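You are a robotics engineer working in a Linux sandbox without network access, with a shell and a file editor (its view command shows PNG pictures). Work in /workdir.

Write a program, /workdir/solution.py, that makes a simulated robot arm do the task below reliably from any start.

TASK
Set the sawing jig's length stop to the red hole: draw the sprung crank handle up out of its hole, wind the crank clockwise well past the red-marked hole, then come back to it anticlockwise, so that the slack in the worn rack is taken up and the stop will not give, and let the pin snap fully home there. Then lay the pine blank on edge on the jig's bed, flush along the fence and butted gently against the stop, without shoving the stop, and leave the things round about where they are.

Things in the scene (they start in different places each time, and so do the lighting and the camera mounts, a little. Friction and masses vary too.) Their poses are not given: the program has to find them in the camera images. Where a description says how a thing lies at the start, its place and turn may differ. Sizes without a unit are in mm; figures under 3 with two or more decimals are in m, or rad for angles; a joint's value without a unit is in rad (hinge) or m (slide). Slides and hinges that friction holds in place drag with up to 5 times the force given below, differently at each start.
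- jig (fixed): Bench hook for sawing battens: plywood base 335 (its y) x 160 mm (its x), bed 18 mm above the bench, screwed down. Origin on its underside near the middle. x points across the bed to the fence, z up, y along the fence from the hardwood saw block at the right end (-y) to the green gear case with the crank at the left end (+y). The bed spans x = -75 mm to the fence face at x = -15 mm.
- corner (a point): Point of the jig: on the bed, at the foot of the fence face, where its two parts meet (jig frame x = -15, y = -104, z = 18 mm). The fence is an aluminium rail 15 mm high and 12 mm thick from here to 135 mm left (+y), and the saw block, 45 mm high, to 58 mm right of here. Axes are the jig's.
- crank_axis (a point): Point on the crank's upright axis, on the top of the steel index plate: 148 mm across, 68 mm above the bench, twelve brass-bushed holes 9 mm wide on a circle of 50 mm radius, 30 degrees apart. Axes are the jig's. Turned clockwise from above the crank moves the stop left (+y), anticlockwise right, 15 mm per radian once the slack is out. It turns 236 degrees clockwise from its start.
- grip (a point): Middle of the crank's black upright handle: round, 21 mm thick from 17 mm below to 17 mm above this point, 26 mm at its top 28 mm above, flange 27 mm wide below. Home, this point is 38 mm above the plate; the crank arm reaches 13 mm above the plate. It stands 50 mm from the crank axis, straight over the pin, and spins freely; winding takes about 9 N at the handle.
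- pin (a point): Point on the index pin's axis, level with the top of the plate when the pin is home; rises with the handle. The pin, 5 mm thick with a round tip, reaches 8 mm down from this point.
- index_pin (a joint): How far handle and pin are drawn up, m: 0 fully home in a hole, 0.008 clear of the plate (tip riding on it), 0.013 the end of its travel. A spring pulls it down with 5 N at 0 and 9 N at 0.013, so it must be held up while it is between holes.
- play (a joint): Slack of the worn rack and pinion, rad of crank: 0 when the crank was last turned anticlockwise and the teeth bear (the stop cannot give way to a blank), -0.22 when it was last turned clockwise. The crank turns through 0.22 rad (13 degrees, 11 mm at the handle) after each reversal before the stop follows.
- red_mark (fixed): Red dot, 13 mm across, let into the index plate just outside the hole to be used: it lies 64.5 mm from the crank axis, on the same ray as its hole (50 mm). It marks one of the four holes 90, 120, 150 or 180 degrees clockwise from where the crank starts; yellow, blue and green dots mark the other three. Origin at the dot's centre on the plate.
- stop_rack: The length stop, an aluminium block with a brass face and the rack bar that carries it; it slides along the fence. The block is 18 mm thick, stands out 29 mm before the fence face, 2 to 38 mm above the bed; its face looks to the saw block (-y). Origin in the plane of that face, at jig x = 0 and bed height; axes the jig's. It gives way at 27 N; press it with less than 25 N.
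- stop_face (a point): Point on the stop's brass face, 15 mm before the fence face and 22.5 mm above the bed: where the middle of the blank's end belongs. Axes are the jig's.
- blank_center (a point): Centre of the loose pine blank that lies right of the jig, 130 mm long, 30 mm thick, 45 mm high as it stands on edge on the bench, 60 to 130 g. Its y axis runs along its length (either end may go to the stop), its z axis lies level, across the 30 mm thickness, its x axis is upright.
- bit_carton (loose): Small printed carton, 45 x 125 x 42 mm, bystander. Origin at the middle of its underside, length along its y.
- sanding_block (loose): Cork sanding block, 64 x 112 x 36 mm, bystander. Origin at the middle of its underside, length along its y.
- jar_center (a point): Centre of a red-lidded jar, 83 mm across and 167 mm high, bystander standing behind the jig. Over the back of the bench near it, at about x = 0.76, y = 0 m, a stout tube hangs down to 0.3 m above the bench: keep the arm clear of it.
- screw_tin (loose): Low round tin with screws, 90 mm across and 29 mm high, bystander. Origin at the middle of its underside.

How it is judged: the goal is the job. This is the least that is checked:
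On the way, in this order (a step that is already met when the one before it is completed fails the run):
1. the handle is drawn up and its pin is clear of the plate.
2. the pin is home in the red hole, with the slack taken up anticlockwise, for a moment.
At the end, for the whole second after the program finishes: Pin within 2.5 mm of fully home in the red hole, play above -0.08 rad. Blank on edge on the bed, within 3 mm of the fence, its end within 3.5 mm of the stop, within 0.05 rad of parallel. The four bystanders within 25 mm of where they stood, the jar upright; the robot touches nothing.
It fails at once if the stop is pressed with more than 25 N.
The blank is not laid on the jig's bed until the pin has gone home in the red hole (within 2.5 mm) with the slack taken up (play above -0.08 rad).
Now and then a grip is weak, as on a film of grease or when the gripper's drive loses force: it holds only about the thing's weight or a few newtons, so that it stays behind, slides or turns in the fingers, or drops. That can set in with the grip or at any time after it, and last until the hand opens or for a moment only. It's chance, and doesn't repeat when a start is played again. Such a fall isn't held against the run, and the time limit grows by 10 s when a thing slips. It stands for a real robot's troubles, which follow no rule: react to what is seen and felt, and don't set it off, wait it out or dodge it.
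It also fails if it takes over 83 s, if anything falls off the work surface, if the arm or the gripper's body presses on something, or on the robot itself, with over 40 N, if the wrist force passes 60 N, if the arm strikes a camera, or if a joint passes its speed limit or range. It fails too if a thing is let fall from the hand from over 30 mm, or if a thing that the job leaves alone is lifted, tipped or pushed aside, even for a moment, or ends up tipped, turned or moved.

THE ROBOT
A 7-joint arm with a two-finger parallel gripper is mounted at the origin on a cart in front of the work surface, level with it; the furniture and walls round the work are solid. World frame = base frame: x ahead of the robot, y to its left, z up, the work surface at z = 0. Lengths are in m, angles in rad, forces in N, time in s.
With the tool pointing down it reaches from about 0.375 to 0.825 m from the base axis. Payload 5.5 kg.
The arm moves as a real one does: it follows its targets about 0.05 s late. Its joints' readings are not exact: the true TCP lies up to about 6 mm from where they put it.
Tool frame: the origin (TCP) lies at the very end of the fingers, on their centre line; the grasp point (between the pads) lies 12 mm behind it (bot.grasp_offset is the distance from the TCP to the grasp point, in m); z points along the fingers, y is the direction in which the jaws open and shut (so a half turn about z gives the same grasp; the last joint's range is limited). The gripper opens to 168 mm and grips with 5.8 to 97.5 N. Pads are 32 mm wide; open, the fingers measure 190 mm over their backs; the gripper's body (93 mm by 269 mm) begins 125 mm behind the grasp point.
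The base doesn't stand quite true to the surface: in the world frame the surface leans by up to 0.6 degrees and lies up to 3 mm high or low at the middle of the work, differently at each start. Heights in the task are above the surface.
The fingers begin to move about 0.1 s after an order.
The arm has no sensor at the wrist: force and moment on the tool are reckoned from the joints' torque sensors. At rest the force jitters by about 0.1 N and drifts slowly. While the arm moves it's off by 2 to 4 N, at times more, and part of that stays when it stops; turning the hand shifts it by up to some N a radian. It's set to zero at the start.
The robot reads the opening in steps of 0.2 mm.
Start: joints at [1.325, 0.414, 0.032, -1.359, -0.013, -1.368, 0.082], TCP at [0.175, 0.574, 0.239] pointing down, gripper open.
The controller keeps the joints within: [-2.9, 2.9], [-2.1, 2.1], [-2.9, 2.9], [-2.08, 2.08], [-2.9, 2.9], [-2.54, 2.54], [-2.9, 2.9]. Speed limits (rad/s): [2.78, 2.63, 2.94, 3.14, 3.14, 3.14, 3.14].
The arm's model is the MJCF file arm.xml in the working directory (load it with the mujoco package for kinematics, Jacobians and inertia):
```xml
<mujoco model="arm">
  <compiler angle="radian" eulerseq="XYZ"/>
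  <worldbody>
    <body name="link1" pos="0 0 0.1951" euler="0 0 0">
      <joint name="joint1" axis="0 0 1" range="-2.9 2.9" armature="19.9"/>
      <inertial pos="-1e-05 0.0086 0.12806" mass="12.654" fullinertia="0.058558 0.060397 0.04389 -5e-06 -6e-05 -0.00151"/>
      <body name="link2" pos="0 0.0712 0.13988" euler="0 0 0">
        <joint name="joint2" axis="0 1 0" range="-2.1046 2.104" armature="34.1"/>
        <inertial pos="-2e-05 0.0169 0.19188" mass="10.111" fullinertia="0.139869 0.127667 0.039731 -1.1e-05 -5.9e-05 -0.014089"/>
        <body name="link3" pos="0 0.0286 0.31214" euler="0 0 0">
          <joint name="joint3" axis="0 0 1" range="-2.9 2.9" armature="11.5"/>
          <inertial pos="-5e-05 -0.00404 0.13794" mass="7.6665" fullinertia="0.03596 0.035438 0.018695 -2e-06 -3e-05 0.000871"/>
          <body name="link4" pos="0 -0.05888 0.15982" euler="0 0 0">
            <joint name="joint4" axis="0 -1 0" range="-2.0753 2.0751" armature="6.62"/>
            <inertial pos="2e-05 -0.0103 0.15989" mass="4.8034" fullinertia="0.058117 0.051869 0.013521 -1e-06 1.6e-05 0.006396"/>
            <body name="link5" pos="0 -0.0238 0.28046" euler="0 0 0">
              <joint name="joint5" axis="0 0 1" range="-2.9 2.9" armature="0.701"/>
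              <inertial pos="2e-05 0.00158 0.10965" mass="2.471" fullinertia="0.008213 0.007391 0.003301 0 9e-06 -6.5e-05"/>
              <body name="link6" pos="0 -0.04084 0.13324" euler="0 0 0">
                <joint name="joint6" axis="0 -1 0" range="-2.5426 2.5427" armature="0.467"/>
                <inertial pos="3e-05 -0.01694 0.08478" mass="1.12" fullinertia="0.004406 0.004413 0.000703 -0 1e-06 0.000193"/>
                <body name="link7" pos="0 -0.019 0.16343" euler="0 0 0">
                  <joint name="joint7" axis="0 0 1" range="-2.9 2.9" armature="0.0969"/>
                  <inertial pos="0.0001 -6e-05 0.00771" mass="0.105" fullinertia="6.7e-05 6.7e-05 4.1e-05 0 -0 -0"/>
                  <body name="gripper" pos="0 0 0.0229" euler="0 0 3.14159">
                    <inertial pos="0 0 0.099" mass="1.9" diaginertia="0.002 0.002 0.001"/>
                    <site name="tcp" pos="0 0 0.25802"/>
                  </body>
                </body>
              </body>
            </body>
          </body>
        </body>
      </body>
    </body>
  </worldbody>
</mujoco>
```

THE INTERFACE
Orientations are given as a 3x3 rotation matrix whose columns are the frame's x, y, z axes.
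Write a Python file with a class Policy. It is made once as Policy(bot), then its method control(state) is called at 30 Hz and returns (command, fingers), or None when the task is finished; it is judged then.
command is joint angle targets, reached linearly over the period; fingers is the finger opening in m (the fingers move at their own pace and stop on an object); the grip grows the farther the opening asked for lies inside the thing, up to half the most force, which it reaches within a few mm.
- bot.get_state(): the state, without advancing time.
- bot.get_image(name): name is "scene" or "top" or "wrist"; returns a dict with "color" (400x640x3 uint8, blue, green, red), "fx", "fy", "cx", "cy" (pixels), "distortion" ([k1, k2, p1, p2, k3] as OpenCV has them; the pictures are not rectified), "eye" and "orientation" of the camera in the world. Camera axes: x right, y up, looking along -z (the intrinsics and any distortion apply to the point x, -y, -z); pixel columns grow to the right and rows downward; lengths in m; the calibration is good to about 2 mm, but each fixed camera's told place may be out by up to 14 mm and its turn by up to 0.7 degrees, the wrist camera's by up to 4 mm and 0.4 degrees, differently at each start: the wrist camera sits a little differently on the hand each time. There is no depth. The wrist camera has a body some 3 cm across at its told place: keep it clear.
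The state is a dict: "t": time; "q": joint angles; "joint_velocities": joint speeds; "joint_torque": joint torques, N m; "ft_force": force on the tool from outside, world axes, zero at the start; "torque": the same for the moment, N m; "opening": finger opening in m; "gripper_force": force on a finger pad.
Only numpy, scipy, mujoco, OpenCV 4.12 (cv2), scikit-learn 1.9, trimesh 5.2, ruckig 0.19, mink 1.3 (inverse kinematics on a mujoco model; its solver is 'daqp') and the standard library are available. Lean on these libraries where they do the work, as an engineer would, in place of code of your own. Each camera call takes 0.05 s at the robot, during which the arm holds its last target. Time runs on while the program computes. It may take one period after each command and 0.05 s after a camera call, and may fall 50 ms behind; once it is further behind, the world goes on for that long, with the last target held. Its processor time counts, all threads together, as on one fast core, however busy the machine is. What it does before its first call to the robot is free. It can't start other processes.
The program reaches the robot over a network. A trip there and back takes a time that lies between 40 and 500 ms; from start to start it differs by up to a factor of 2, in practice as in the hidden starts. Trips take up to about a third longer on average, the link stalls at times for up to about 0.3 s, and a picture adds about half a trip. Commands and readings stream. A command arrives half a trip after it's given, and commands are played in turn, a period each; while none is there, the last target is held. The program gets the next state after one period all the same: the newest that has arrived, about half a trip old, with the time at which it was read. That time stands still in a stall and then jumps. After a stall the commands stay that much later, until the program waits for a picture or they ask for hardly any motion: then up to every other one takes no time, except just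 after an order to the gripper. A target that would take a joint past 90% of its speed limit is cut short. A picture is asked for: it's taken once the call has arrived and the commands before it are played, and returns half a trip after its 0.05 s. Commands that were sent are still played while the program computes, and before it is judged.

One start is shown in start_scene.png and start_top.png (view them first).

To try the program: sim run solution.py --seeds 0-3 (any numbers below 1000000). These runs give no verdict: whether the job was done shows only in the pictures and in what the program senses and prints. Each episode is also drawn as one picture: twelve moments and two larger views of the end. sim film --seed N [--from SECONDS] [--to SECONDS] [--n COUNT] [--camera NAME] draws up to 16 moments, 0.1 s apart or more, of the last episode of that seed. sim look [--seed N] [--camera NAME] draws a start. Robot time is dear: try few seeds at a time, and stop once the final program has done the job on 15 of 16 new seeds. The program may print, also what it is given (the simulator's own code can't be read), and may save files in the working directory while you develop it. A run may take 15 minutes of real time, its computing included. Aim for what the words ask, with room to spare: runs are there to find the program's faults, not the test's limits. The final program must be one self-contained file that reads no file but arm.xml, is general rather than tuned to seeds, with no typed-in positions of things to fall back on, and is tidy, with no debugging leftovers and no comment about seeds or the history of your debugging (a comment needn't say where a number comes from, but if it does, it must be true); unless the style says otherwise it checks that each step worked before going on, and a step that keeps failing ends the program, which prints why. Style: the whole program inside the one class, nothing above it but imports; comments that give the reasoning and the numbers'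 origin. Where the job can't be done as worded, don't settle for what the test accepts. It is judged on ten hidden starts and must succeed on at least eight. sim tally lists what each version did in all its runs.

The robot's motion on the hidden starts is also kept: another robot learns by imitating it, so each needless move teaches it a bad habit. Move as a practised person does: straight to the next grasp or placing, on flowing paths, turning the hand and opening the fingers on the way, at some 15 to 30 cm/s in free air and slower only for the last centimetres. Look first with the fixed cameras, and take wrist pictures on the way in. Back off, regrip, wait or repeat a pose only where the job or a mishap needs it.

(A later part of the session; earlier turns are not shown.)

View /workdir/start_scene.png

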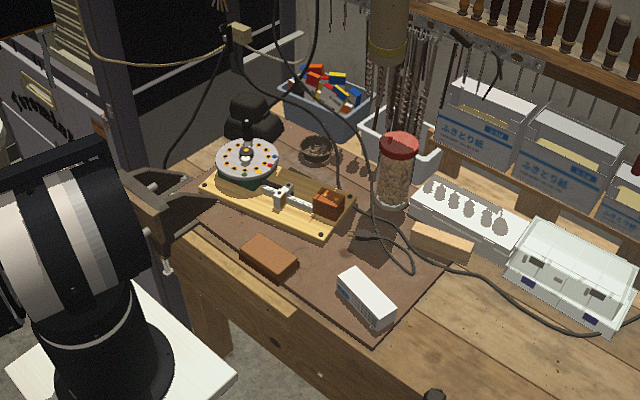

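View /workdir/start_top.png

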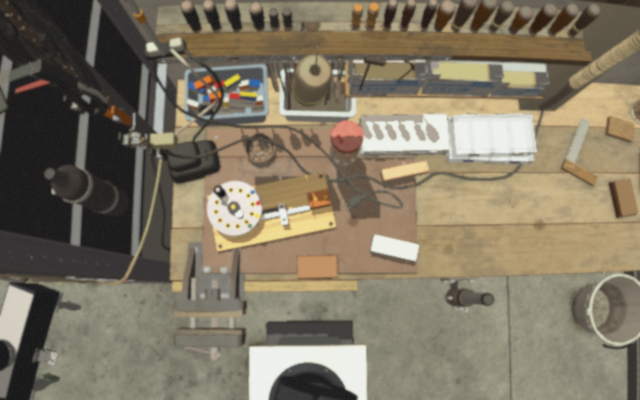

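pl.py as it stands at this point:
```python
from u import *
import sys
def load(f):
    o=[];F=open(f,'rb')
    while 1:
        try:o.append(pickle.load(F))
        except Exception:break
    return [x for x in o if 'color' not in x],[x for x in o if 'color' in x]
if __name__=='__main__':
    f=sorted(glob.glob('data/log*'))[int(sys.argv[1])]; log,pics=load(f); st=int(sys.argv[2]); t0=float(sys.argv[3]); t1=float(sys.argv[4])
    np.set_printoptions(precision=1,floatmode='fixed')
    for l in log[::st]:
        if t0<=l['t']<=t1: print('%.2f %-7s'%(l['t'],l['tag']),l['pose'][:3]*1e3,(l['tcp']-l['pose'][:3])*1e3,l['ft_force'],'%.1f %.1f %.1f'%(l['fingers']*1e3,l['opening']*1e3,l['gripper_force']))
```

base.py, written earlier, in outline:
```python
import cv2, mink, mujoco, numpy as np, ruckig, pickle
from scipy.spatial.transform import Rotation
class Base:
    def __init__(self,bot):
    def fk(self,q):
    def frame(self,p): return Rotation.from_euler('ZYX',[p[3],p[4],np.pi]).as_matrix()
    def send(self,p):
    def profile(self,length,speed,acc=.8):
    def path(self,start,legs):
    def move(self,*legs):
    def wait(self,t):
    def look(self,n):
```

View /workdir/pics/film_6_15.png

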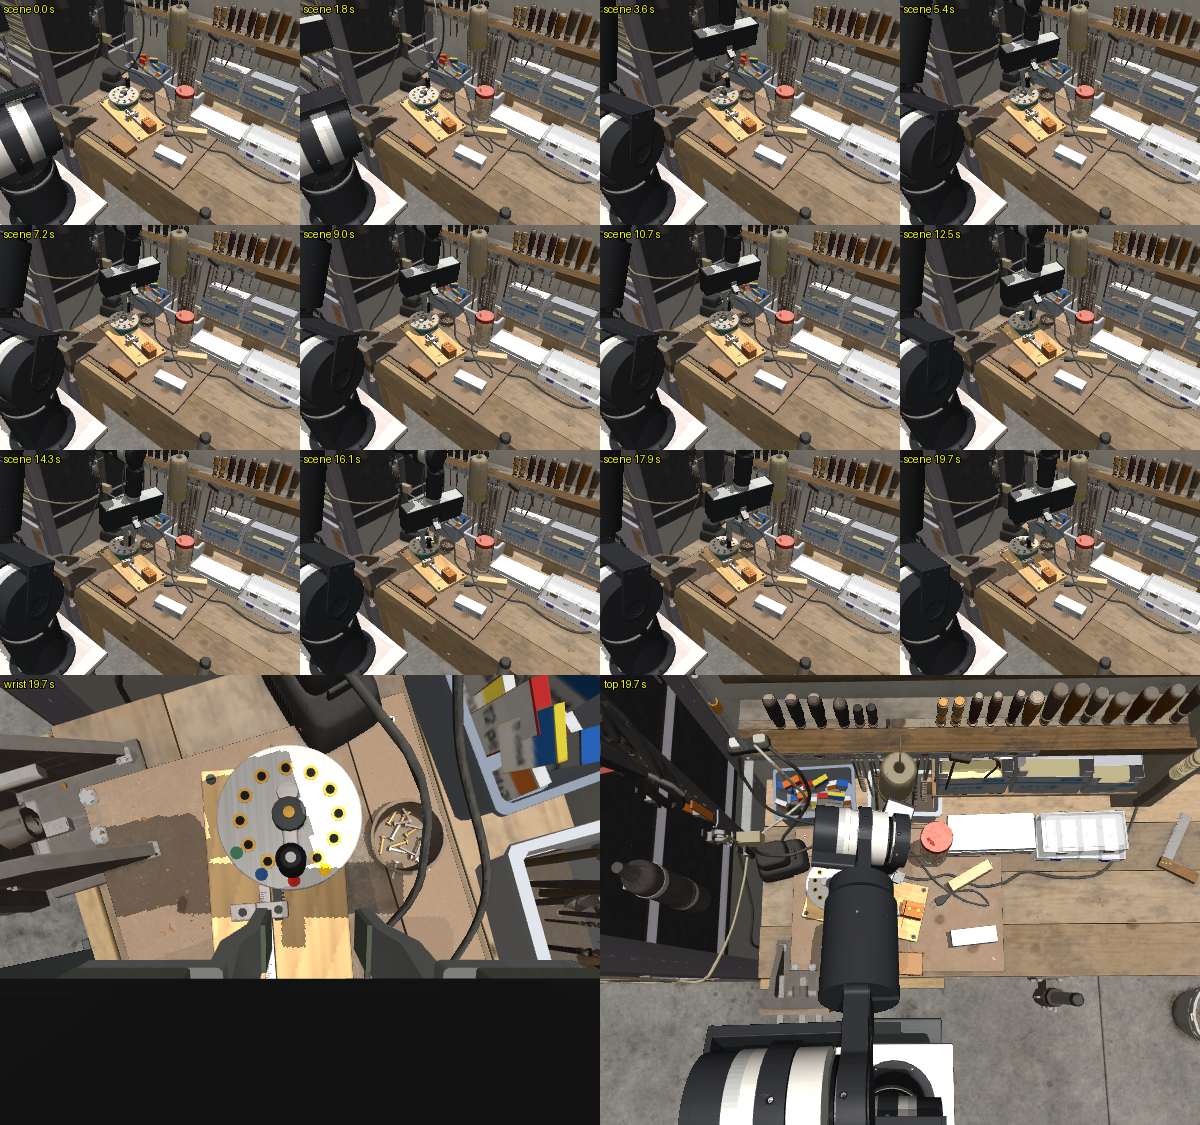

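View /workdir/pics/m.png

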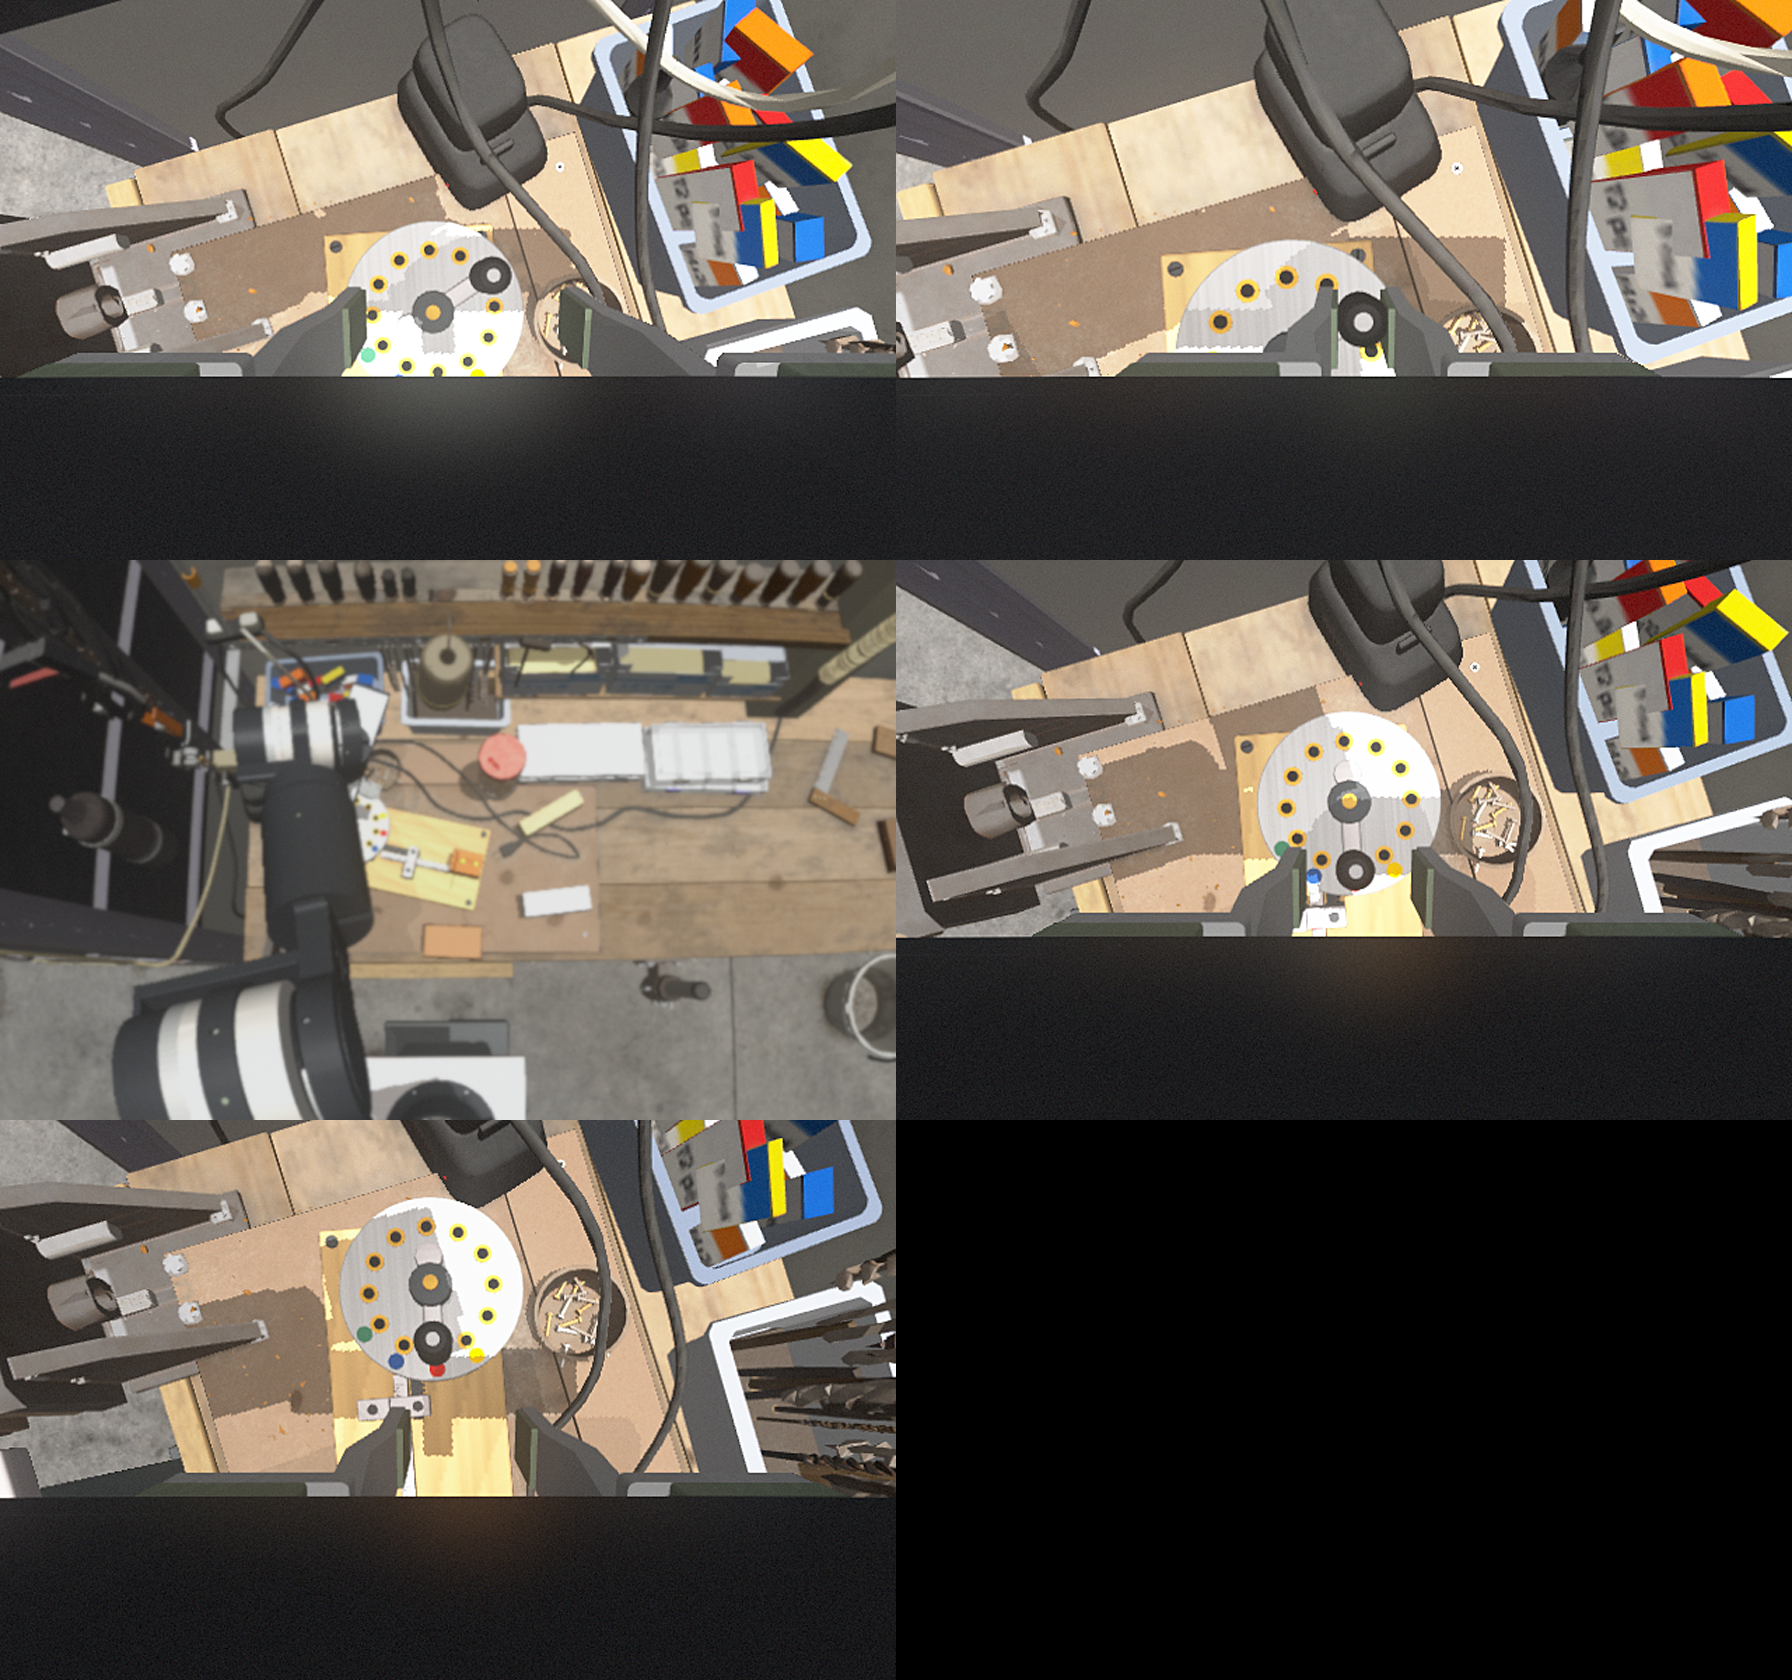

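```bash
cd /workdir; cat > j.py <<'E'
from pl import *
from base import Base
class P(Base):
    def run(s): yield
log,pics=load(sorted(glob.glob('data/log*'))[-1])
b=P(None); b.arm.update(log[0]['q']); b.elbow.set_target(log[0]['q']); b.fingers=0
qc=np.array([b.send(l['pose'])[0] for l in log]); q=np.array([l['q'] for l in log]); t=np.array([l['t'] for l in log]); tq=np.array([l['joint_torque'] for l in log])
np.set_printoptions(precision=1,floatmode='fixed')
for i in range(len(log)):
    if i%2==0 and (4.9<t[i]<6.2 or 9<t[i]<10.3 or 13.8<t[i]<16.4): print('%.2f'%t[i],log[i]['tag'],(q[i]-qc[i])*1e3,tq[i],log[i]['tcp'][2].round(4),log[i]['ft_force'])
for p in pics: 
    if p['name']=='wrist':
        a,R=fk(p['st']['q']); print(p['st']['t'],(a-p['pose'][:3])*1e3,R.T@(p['eye']-a)*1e3)
E
python j.py
```

```text
4.97 down [  0.5 -28.3   0.0  29.4  -8.4 -52.7  13.5] [  9.3 -31.4  -5.0  18.9   2.8   4.8  -0.4] 0.1217 [-1.6  0.4  2.9]
5.06 down [  0.5 -16.0  -0.0  14.0  -5.4 -28.6   7.6] [  9.9 -54.5  -4.0  21.2   2.1   4.5  -0.4] 0.1073 [-0.7 -1.2  2.7]
5.10 down [  0.5 -10.0   0.0   8.5  -3.9 -18.8   5.1] [  8.5 -68.2  -4.6  22.2   2.0   4.3  -0.4] 0.1014 [-1.7 -0.2  2.5]
5.17 close [ 0.4 -2.1  0.0  2.5 -2.1 -7.4  2.3] [  9.1 -86.6  -3.9  22.7   2.1   4.0  -0.7] 0.0942 [ 1.0 -1.4  1.3]
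5.26 close [ 0.5  2.6  0.0 -0.4 -0.9 -0.8  0.6] [  7.2 -83.9  -4.5  20.8   2.2   4.2  -0.5] 0.0903 [-0.5 -0.4  0.5]
5.31 close [ 0.5  2.7  0.0 -0.4 -0.6  0.1  0.3] [  6.4 -85.9  -4.7  21.2   2.4   4.0  -0.4] 0.0903 [-0.3  0.0  2.0]
5.39 close [ 0.5  2.7  0.0 -0.4 -0.5  0.2  0.2] [  5.8 -96.0  -4.6  22.2   2.4   4.2  -0.4] 0.0903 [-1.0 -0.5  1.4]
5.44 close [ 0.4  2.7 -0.0 -0.4 -0.4  0.2  0.1] [   5.1 -100.6   -4.6   22.5    2.4    4.2   -0.4] 0.0903 [-1.0 -0.5  1.4]
5.52 close [ 0.4  2.7  0.0 -0.4 -0.3  0.2  0.1] [   4.3 -106.5   -4.7   22.9    2.4    4.1   -0.4] 0.0903 [-1.1 -0.4  1.3]
5.58 close [ 0.4  2.2 -0.0 -0.4 -0.3  1.3  0.1] [   2.6 -103.8   -5.4   23.2    2.5    2.8   -0.3] 0.0906 [-0.6 -1.2  2.1]
5.65 close [ 0.5  1.8  0.0 -0.4 -0.4  1.2  0.1] [   2.3 -104.8   -5.2   23.6    2.6    2.3   -0.4] 0.0909 [-1.1 -2.0 -3.7]
5.72 close [ 0.5  1.3 -0.0 -0.5 -0.3  1.2  0.1] [   1.2 -107.2   -5.2   24.2    2.7    2.0   -0.4] 0.0912 [-2.5 -1.7 -4.9]
5.79 close [ 0.4  1.1 -0.0 -0.5 -0.3  1.2  0.1] [   0.5 -107.9   -5.3   24.8    2.9    1.7   -0.3] 0.0913 [-3.2 -1.8 -5.3]
5.85 close [ 0.5  0.8  0.0 -0.5 -0.3  1.1  0.1] [   0.1 -107.8   -5.1   25.3    3.0    1.4   -0.3] 0.0915 [-4.3 -2.4 -5.3]
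5.92 close [ 0.5  0.6  0.0 -0.5 -0.3  1.1  0.1] [  -0.3 -107.6   -4.9   25.6    3.1    1.0   -0.3] 0.0916 [-4.4 -2.8 -5.2]
5.99 close [ 0.5  0.3 -0.0 -0.4 -0.3  1.1  0.1] [  -1.2 -107.7   -4.9   26.2    3.2    0.7   -0.3] 0.0918 [-4.7 -2.6 -5.1]
6.05 close [ 0.5  0.3  0.0 -0.5 -0.2  1.0  0.1] [  -1.9 -107.7   -5.0   26.6    3.3    0.4   -0.3] 0.0918 [-5.3 -2.3 -5.2]
6.12 close [ 0.4  0.2 -0.0 -0.5 -0.2  1.1  0.1] [  -2.7 -107.9   -5.0   27.1    3.2    0.1   -0.3] 0.0919 [-5.2 -2.8 -5.4]
9.03 stiff [-0.1 -1.8 -0.0 -2.2  0.3  0.8 -0.4] [-14.1 -77.5  -5.1  30.6   2.6   1.7  -0.1] 0.0925 [ 2.4 -1.3 -4.0]
9.12 stiff [-0.2 -1.8  0.0 -2.2  0.3  0.8 -0.4] [-14.0 -74.7  -5.0  32.5   2.4   1.4  -0.1] 0.0925 [ 2.5 -1.3 -3.9]
9.18 lift [-0.1 -1.8 -0.0 -2.2  0.3  0.8 -0.4] [-13.9 -71.8  -5.1  34.0   2.4   1.2  -0.1] 0.0925 [ 2.4 -1.2 -3.8]
9.18 lift [-0.1 -1.1 -0.0 -2.8  0.5  2.0 -0.7] [-13.9 -71.8  -5.1  34.0   2.4   1.2  -0.1] 0.0925 [ 2.4 -1.2 -3.8]
9.18 lift [-0.1  0.7 -0.0 -4.5  0.9  5.5 -1.6] [-13.9 -71.8  -5.1  34.0   2.4   1.2  -0.1] 0.0925 [ 2.4 -1.2 -3.8]
9.18 lift [-0.2  2.8 -0.0 -6.4  1.4  9.4 -2.6] [-13.9 -71.8  -5.1  34.0   2.4   1.2  -0.1] 0.0925 [ 2.4 -1.2 -3.8]
9.45 lift [-0.2  5.0  0.0 -7.7  1.8 13.3 -3.5] [-13.1 -55.6  -5.1  38.6   1.9   0.4   0.3] 0.0928 [-2.2 -1.3 -4.3]
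9.52 lift [-0.2  7.3  0.0 -9.5  2.3 17.2 -4.5] [-12.8 -56.9  -5.1  38.9   1.8   0.3   0.2] 0.0927 [-2.4 -1.4 -3.7]
9.58 lift [ -0.2   9.3   0.0 -10.7   2.6  20.4  -5.3] [-12.7 -63.0  -5.2  40.2   1.5  -0.7   0.3] 0.0926 [-3.4 -1.1 -4.3]
9.65 lift [ -0.2   9.8  -0.0 -10.5   2.8  20.4  -5.4] [-12.7 -79.2  -5.4  42.7   0.8  -2.1   0.7] 0.0928 [-4.2 -1.2 -5.3]
9.72 lift [-0.2  9.9 -0.0 -8.1  2.7 16.6 -4.5] [ -12.1 -105.4   -5.2   40.3   -0.1   -2.7    0.9] 0.0936 [-3.0 -2.7 -5.3]
9.79 lift [-0.2  9.6 -0.0 -5.5  2.7 12.6 -3.3] [ -11.5 -120.0   -5.0   38.7   -1.2   -3.0    0.9] 0.0947 [-1.7 -4.0 -5.8]
9.85 lift [-0.2  8.2 -0.0 -3.4  2.6  8.8 -2.3] [ -11.6 -119.7   -5.3   38.8   -2.4   -3.3    0.8] 0.0963 [-0.9 -3.8 -6.5]
9.93 lift [-0.2  5.1 -0.0 -1.3  1.9  3.9 -1.1] [ -11.3 -110.1   -5.4   38.5   -2.3   -2.9    0.6] 0.099 [-0.6 -2.7 -6.7]
9.99 lift [-0.2  2.2 -0.0 -0.0  1.4  0.7 -0.4] [-10.1 -97.1  -4.7  37.5  -2.6  -2.2   0.6] 0.1013 [-1.7 -3.5 -5.3]
10.06 lift [-0.2  0.6 -0.1  0.2  1.1 -0.3 -0.2] [-10.5 -96.5  -5.2  38.1  -2.9  -1.8   0.7] 0.1024 [-3.1 -2.3 -5.9]
10.12 lift [-0.2  0.2  0.0  0.2  1.0 -0.5 -0.1] [ -10.5 -102.2   -5.4   37.8   -3.0   -1.7    0.6] 0.1026 [-3.5 -1.5 -5.8]
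10.17 lift [-0.2  0.2 -0.0  0.1  0.8 -0.5 -0.1] [ -10.5 -103.1   -5.5   37.6   -3.1   -1.6    0.7] 0.1026 [-3.7 -1.1 -5.7]
10.22 cw [-0.1  0.1 -0.0  0.2  0.7 -0.5 -0.1] [ -10.3 -103.3   -5.6   37.4   -3.3   -1.5    0.6] 0.1027 [-3.6 -0.7 -5.6]
13.84 ccw [ 1.3 -7.8  0.1 -8.4  0.1  0.9  1.6] [-22.1 -58.4  -3.9  47.3  -1.6   0.3  -0.2] 0.104 [ -8.5   8.5 -19.9]
13.88 ccw [ 0.6 -5.9  0.1 -5.7  0.2 -0.3  1.2] [-20.9 -61.9  -3.9  45.3  -1.7   0.2  -0.2] 0.1039 [ -8.7   7.7 -18.7]
13.97 ccw [-0.4 -3.3  0.1 -1.8  0.1 -1.5  0.7] [-20.1 -65.4  -4.4  43.2  -2.0   0.2  -0.3] 0.1039 [ -8.7   7.6 -17.4]
14.05 ccw [-0.5 -3.0  0.1 -1.3  0.1 -1.7  0.6] [-21.0 -62.2  -4.4  44.5  -2.0   0.2  -0.4] 0.1039 [ -8.4   7.9 -17.1]
14.11 ccw [-0.5 -3.0  0.0 -1.4  0.2 -1.7  0.7] [-20.9 -62.8  -4.4  44.3  -2.0   0.2  -0.3] 0.1039 [ -8.4   7.8 -17.1]
14.19 ccw [-0.5 -3.0  0.1 -1.3  0.2 -1.7  0.7] [-20.8 -63.0  -4.4  44.3  -2.0   0.2  -0.2] 0.1039 [ -8.6   7.7 -17.2]
14.25 ccw [-0.5 -3.0  0.1 -1.4  0.1 -1.7  0.6] [-20.8 -63.0  -4.3  44.3  -2.0   0.2  -0.3] 0.1039 [ -8.6   7.6 -17.3]
14.31 ccw [-0.5 -3.0  0.1 -1.4  0.1 -1.7  0.7] [-20.8 -62.9  -4.3  44.3  -2.0   0.1  -0.3] 0.1039 [ -8.6   7.6 -17.3]
14.38 lower [-0.5 -3.2  0.1 -1.1  0.1 -2.2  0.8] [-20.8 -63.0  -4.3  44.3  -1.9   0.2  -0.2] 0.1039 [ -8.5   7.8 -17.4]
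14.46 lower [-0.5 -4.5  0.1 -0.1 -0.2 -4.3  1.4] [-20.8 -63.0  -4.4  44.4  -2.0   0.2  -0.3] 0.1039 [ -8.5   7.7 -17.3]
14.49 lower [-0.5 -6.0  0.1  1.2 -0.6 -7.2  2.2] [-20.8 -63.0  -4.4  44.3  -2.0   0.2  -0.3] 0.1039 [ -8.5   7.8 -17.3]
14.59 lower [ -0.5  -7.6   0.1   2.6  -1.1 -10.1   3.0] [-20.8 -56.5  -4.4  42.6  -1.8   0.9  -0.4] 0.1039 [ -8.6   7.8 -17.3]
14.65 lower [ -0.5  -9.1   0.1   3.9  -1.5 -12.9   3.2] [-20.8 -46.7  -4.3  38.4  -1.4   3.2  -0.3] 0.1038 [ -8.3   7.6 -16.3]
14.72 lower [ -0.5  -9.8   0.1   5.2  -1.9 -15.6   3.2] [-20.7 -45.8  -4.2  32.7  -0.8   6.8  -0.2] 0.1033 [-7.9  4.5 -8.0]
14.79 lower [ -0.5 -10.1   0.1   6.5  -2.3 -17.7   3.4] [-20.5 -48.8  -4.1  28.9  -0.5   7.5  -0.4] 0.1026 [-7.4  4.7 -7.5]
14.86 lower [ -0.5 -10.4   0.0   7.8  -2.8 -18.7   3.4] [-20.3 -47.5  -3.9  24.2   0.2   8.1  -0.3] 0.1018 [-8.9  4.0 -7.4]
14.91 lower [ -0.5 -10.5   0.1   8.7  -3.1 -18.9   3.5] [-20.4 -47.8  -3.9  22.3   0.6   8.1  -0.2] 0.1012 [-9.7  3.5 -6.6]
14.98 lower [ -0.5  -8.8   0.0   7.8  -3.1 -16.1   2.7] [-20.0 -49.1  -3.7  23.0   1.2   8.0  -0.4] 0.0998 [-8.6  3.1 -6.5]
15.05 lower [ -0.4  -7.2   0.1   6.5  -2.7 -13.2   1.9] [-20.4 -49.1  -4.0  23.3   0.9   8.0  -0.4] 0.0984 [-8.5  3.4 -5.8]
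15.12 lower [ -0.4  -5.4   0.0   5.1  -2.3 -10.2   1.0] [-20.7 -52.2  -4.3  23.8   0.9   7.7  -0.4] 0.0969 [-8.1  4.0 -6.0]
15.18 lower [-0.5 -4.5  0.0  4.4 -2.1 -8.8  0.7] [-20.7 -57.0  -4.2  24.3   1.0   7.5  -0.4] 0.0962 [-7.9  3.9 -6.1]
15.22 lower [-0.4 -4.0  0.1  4.3 -2.1 -8.4  0.7] [-20.7 -56.2  -4.2  23.9   1.0   7.4  -0.4] 0.0959 [-7.8  4.0 -6.3]
15.32 lower [-0.5 -4.1  0.1  4.3 -2.1 -8.4  0.6] [-20.7 -54.8  -4.3  23.9   1.0   7.6  -0.4] 0.0959 [-8.0  4.1 -6.1]
15.38 lower [-0.5 -4.1  0.0  4.3 -2.1 -8.4  0.7] [-20.6 -54.8  -4.2  24.0   1.0   7.5  -0.4] 0.0959 [-8.0  4.1 -6.2]
15.45 lower [-0.5 -4.1  0.1  4.2 -2.1 -8.4  0.6] [-20.7 -54.7  -4.3  24.0   1.0   7.5  -0.4] 0.0959 [-7.8  4.0 -6.0]
15.51 open [-0.4 -4.1  0.1  4.3 -2.1 -8.4  0.6] [-20.6 -54.7  -4.3  24.0   1.0   7.5  -0.4] 0.0959 [-8.0  4.1 -6.0]
15.57 open [-0.5 -4.1  0.0  4.3 -2.1 -8.4  0.6] [-20.7 -54.7  -4.2  23.9   1.0   7.5  -0.4] 0.0959 [-7.9  4.0 -6.1]
15.66 open [-0.5 -4.1  0.1  4.3 -2.1 -8.4  0.6] [-20.7 -54.7  -4.2  23.9   1.0   7.6  -0.4] 0.0959 [-8.0  4.0 -6.1]
15.72 open [-0.5 -4.1  0.0  4.3 -2.1 -8.4  0.6] [-20.6 -54.8  -4.2  24.0   1.0   7.5  -0.3] 0.0959 [-8.0  4.0 -6.0]
15.78 open [-0.5 -4.1  0.1  4.3 -2.0 -8.4  0.7] [-20.7 -54.8  -4.3  24.0   1.0   7.5  -0.4] 0.0959 [-7.9  3.9 -6.1]
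15.86 open [-0.7 -4.1 -0.0  4.4 -2.1 -5.0  0.7] [-17.8 -48.4  -4.8  21.1   1.4   4.0  -0.4] 0.0961 [-1.4  1.0  2.1]
15.93 open [-0.9 -4.1  0.0  4.4 -2.1 -3.5  0.3] [-16.4 -39.5  -4.4  17.2   2.3   4.2  -0.3] 0.0961 [-1.5  0.8  1.6]
15.97 open [-0.9 -3.9 -0.0  4.4 -2.1 -2.7  0.3] [-16.2 -38.0  -4.6  14.1   2.7   4.3  -0.4] 0.096 [-1.4  1.3  2.9]
16.05 open [-0.9 -3.1  0.0  3.7 -1.5 -1.9  0.3] [-14.6 -41.2  -4.4  14.9   2.4   4.2  -0.4] 0.0953 [-1.3  0.9  1.7]
16.12 open [-0.9 -2.1 -0.0  2.5 -1.1 -1.4  0.1] [-13.0 -44.1  -4.4  16.0   2.4   4.3  -0.4] 0.0943 [-1.1  0.6  2.0]
16.18 open [-0.8 -0.5  0.0  1.0 -0.6  0.2 -0.4] [-11.9 -45.9  -4.5  16.6   2.4   4.3  -0.4] 0.0936 [-1.5  0.7  1.5]
16.25 open [-0.9  3.1  0.0 -1.9  0.4  5.7 -1.8] [-10.2 -46.4  -4.3  16.2   2.4   4.2  -0.5] 0.0929 [-0.7  0.6  1.3]
16.32 open [-0.9  9.8  0.0 -7.5  2.2 17.3 -4.9] [ -8.5 -45.6  -4.2  15.7   2.4   4.2  -0.5] 0.0926 [-0.7  0.4  1.7]
16.39 open [ -0.9  19.7  -0.0 -16.2   4.7  35.3  -9.8] [ -7.5 -54.5  -4.4  17.7   2.3   3.1  -0.3] 0.0925 [-0.8  0.6  1.8]
0.4333 [-0.0  0.0  0.0] [  68.2  -13.5 -238.2]
3.9917 [0.2 0.8 1.0] [  68.6  -13.5 -239.2]
6.3917 [ 0.1  0.3 -0.2] [  68.2  -13.5 -238.2]
17.2333 [ 0.3 -0.4  0.5] [  68.4  -13.5 -238.3]
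18.2917 [-0.0 -2.1  0.0] [  68.0  -13.4 -238.3]
```

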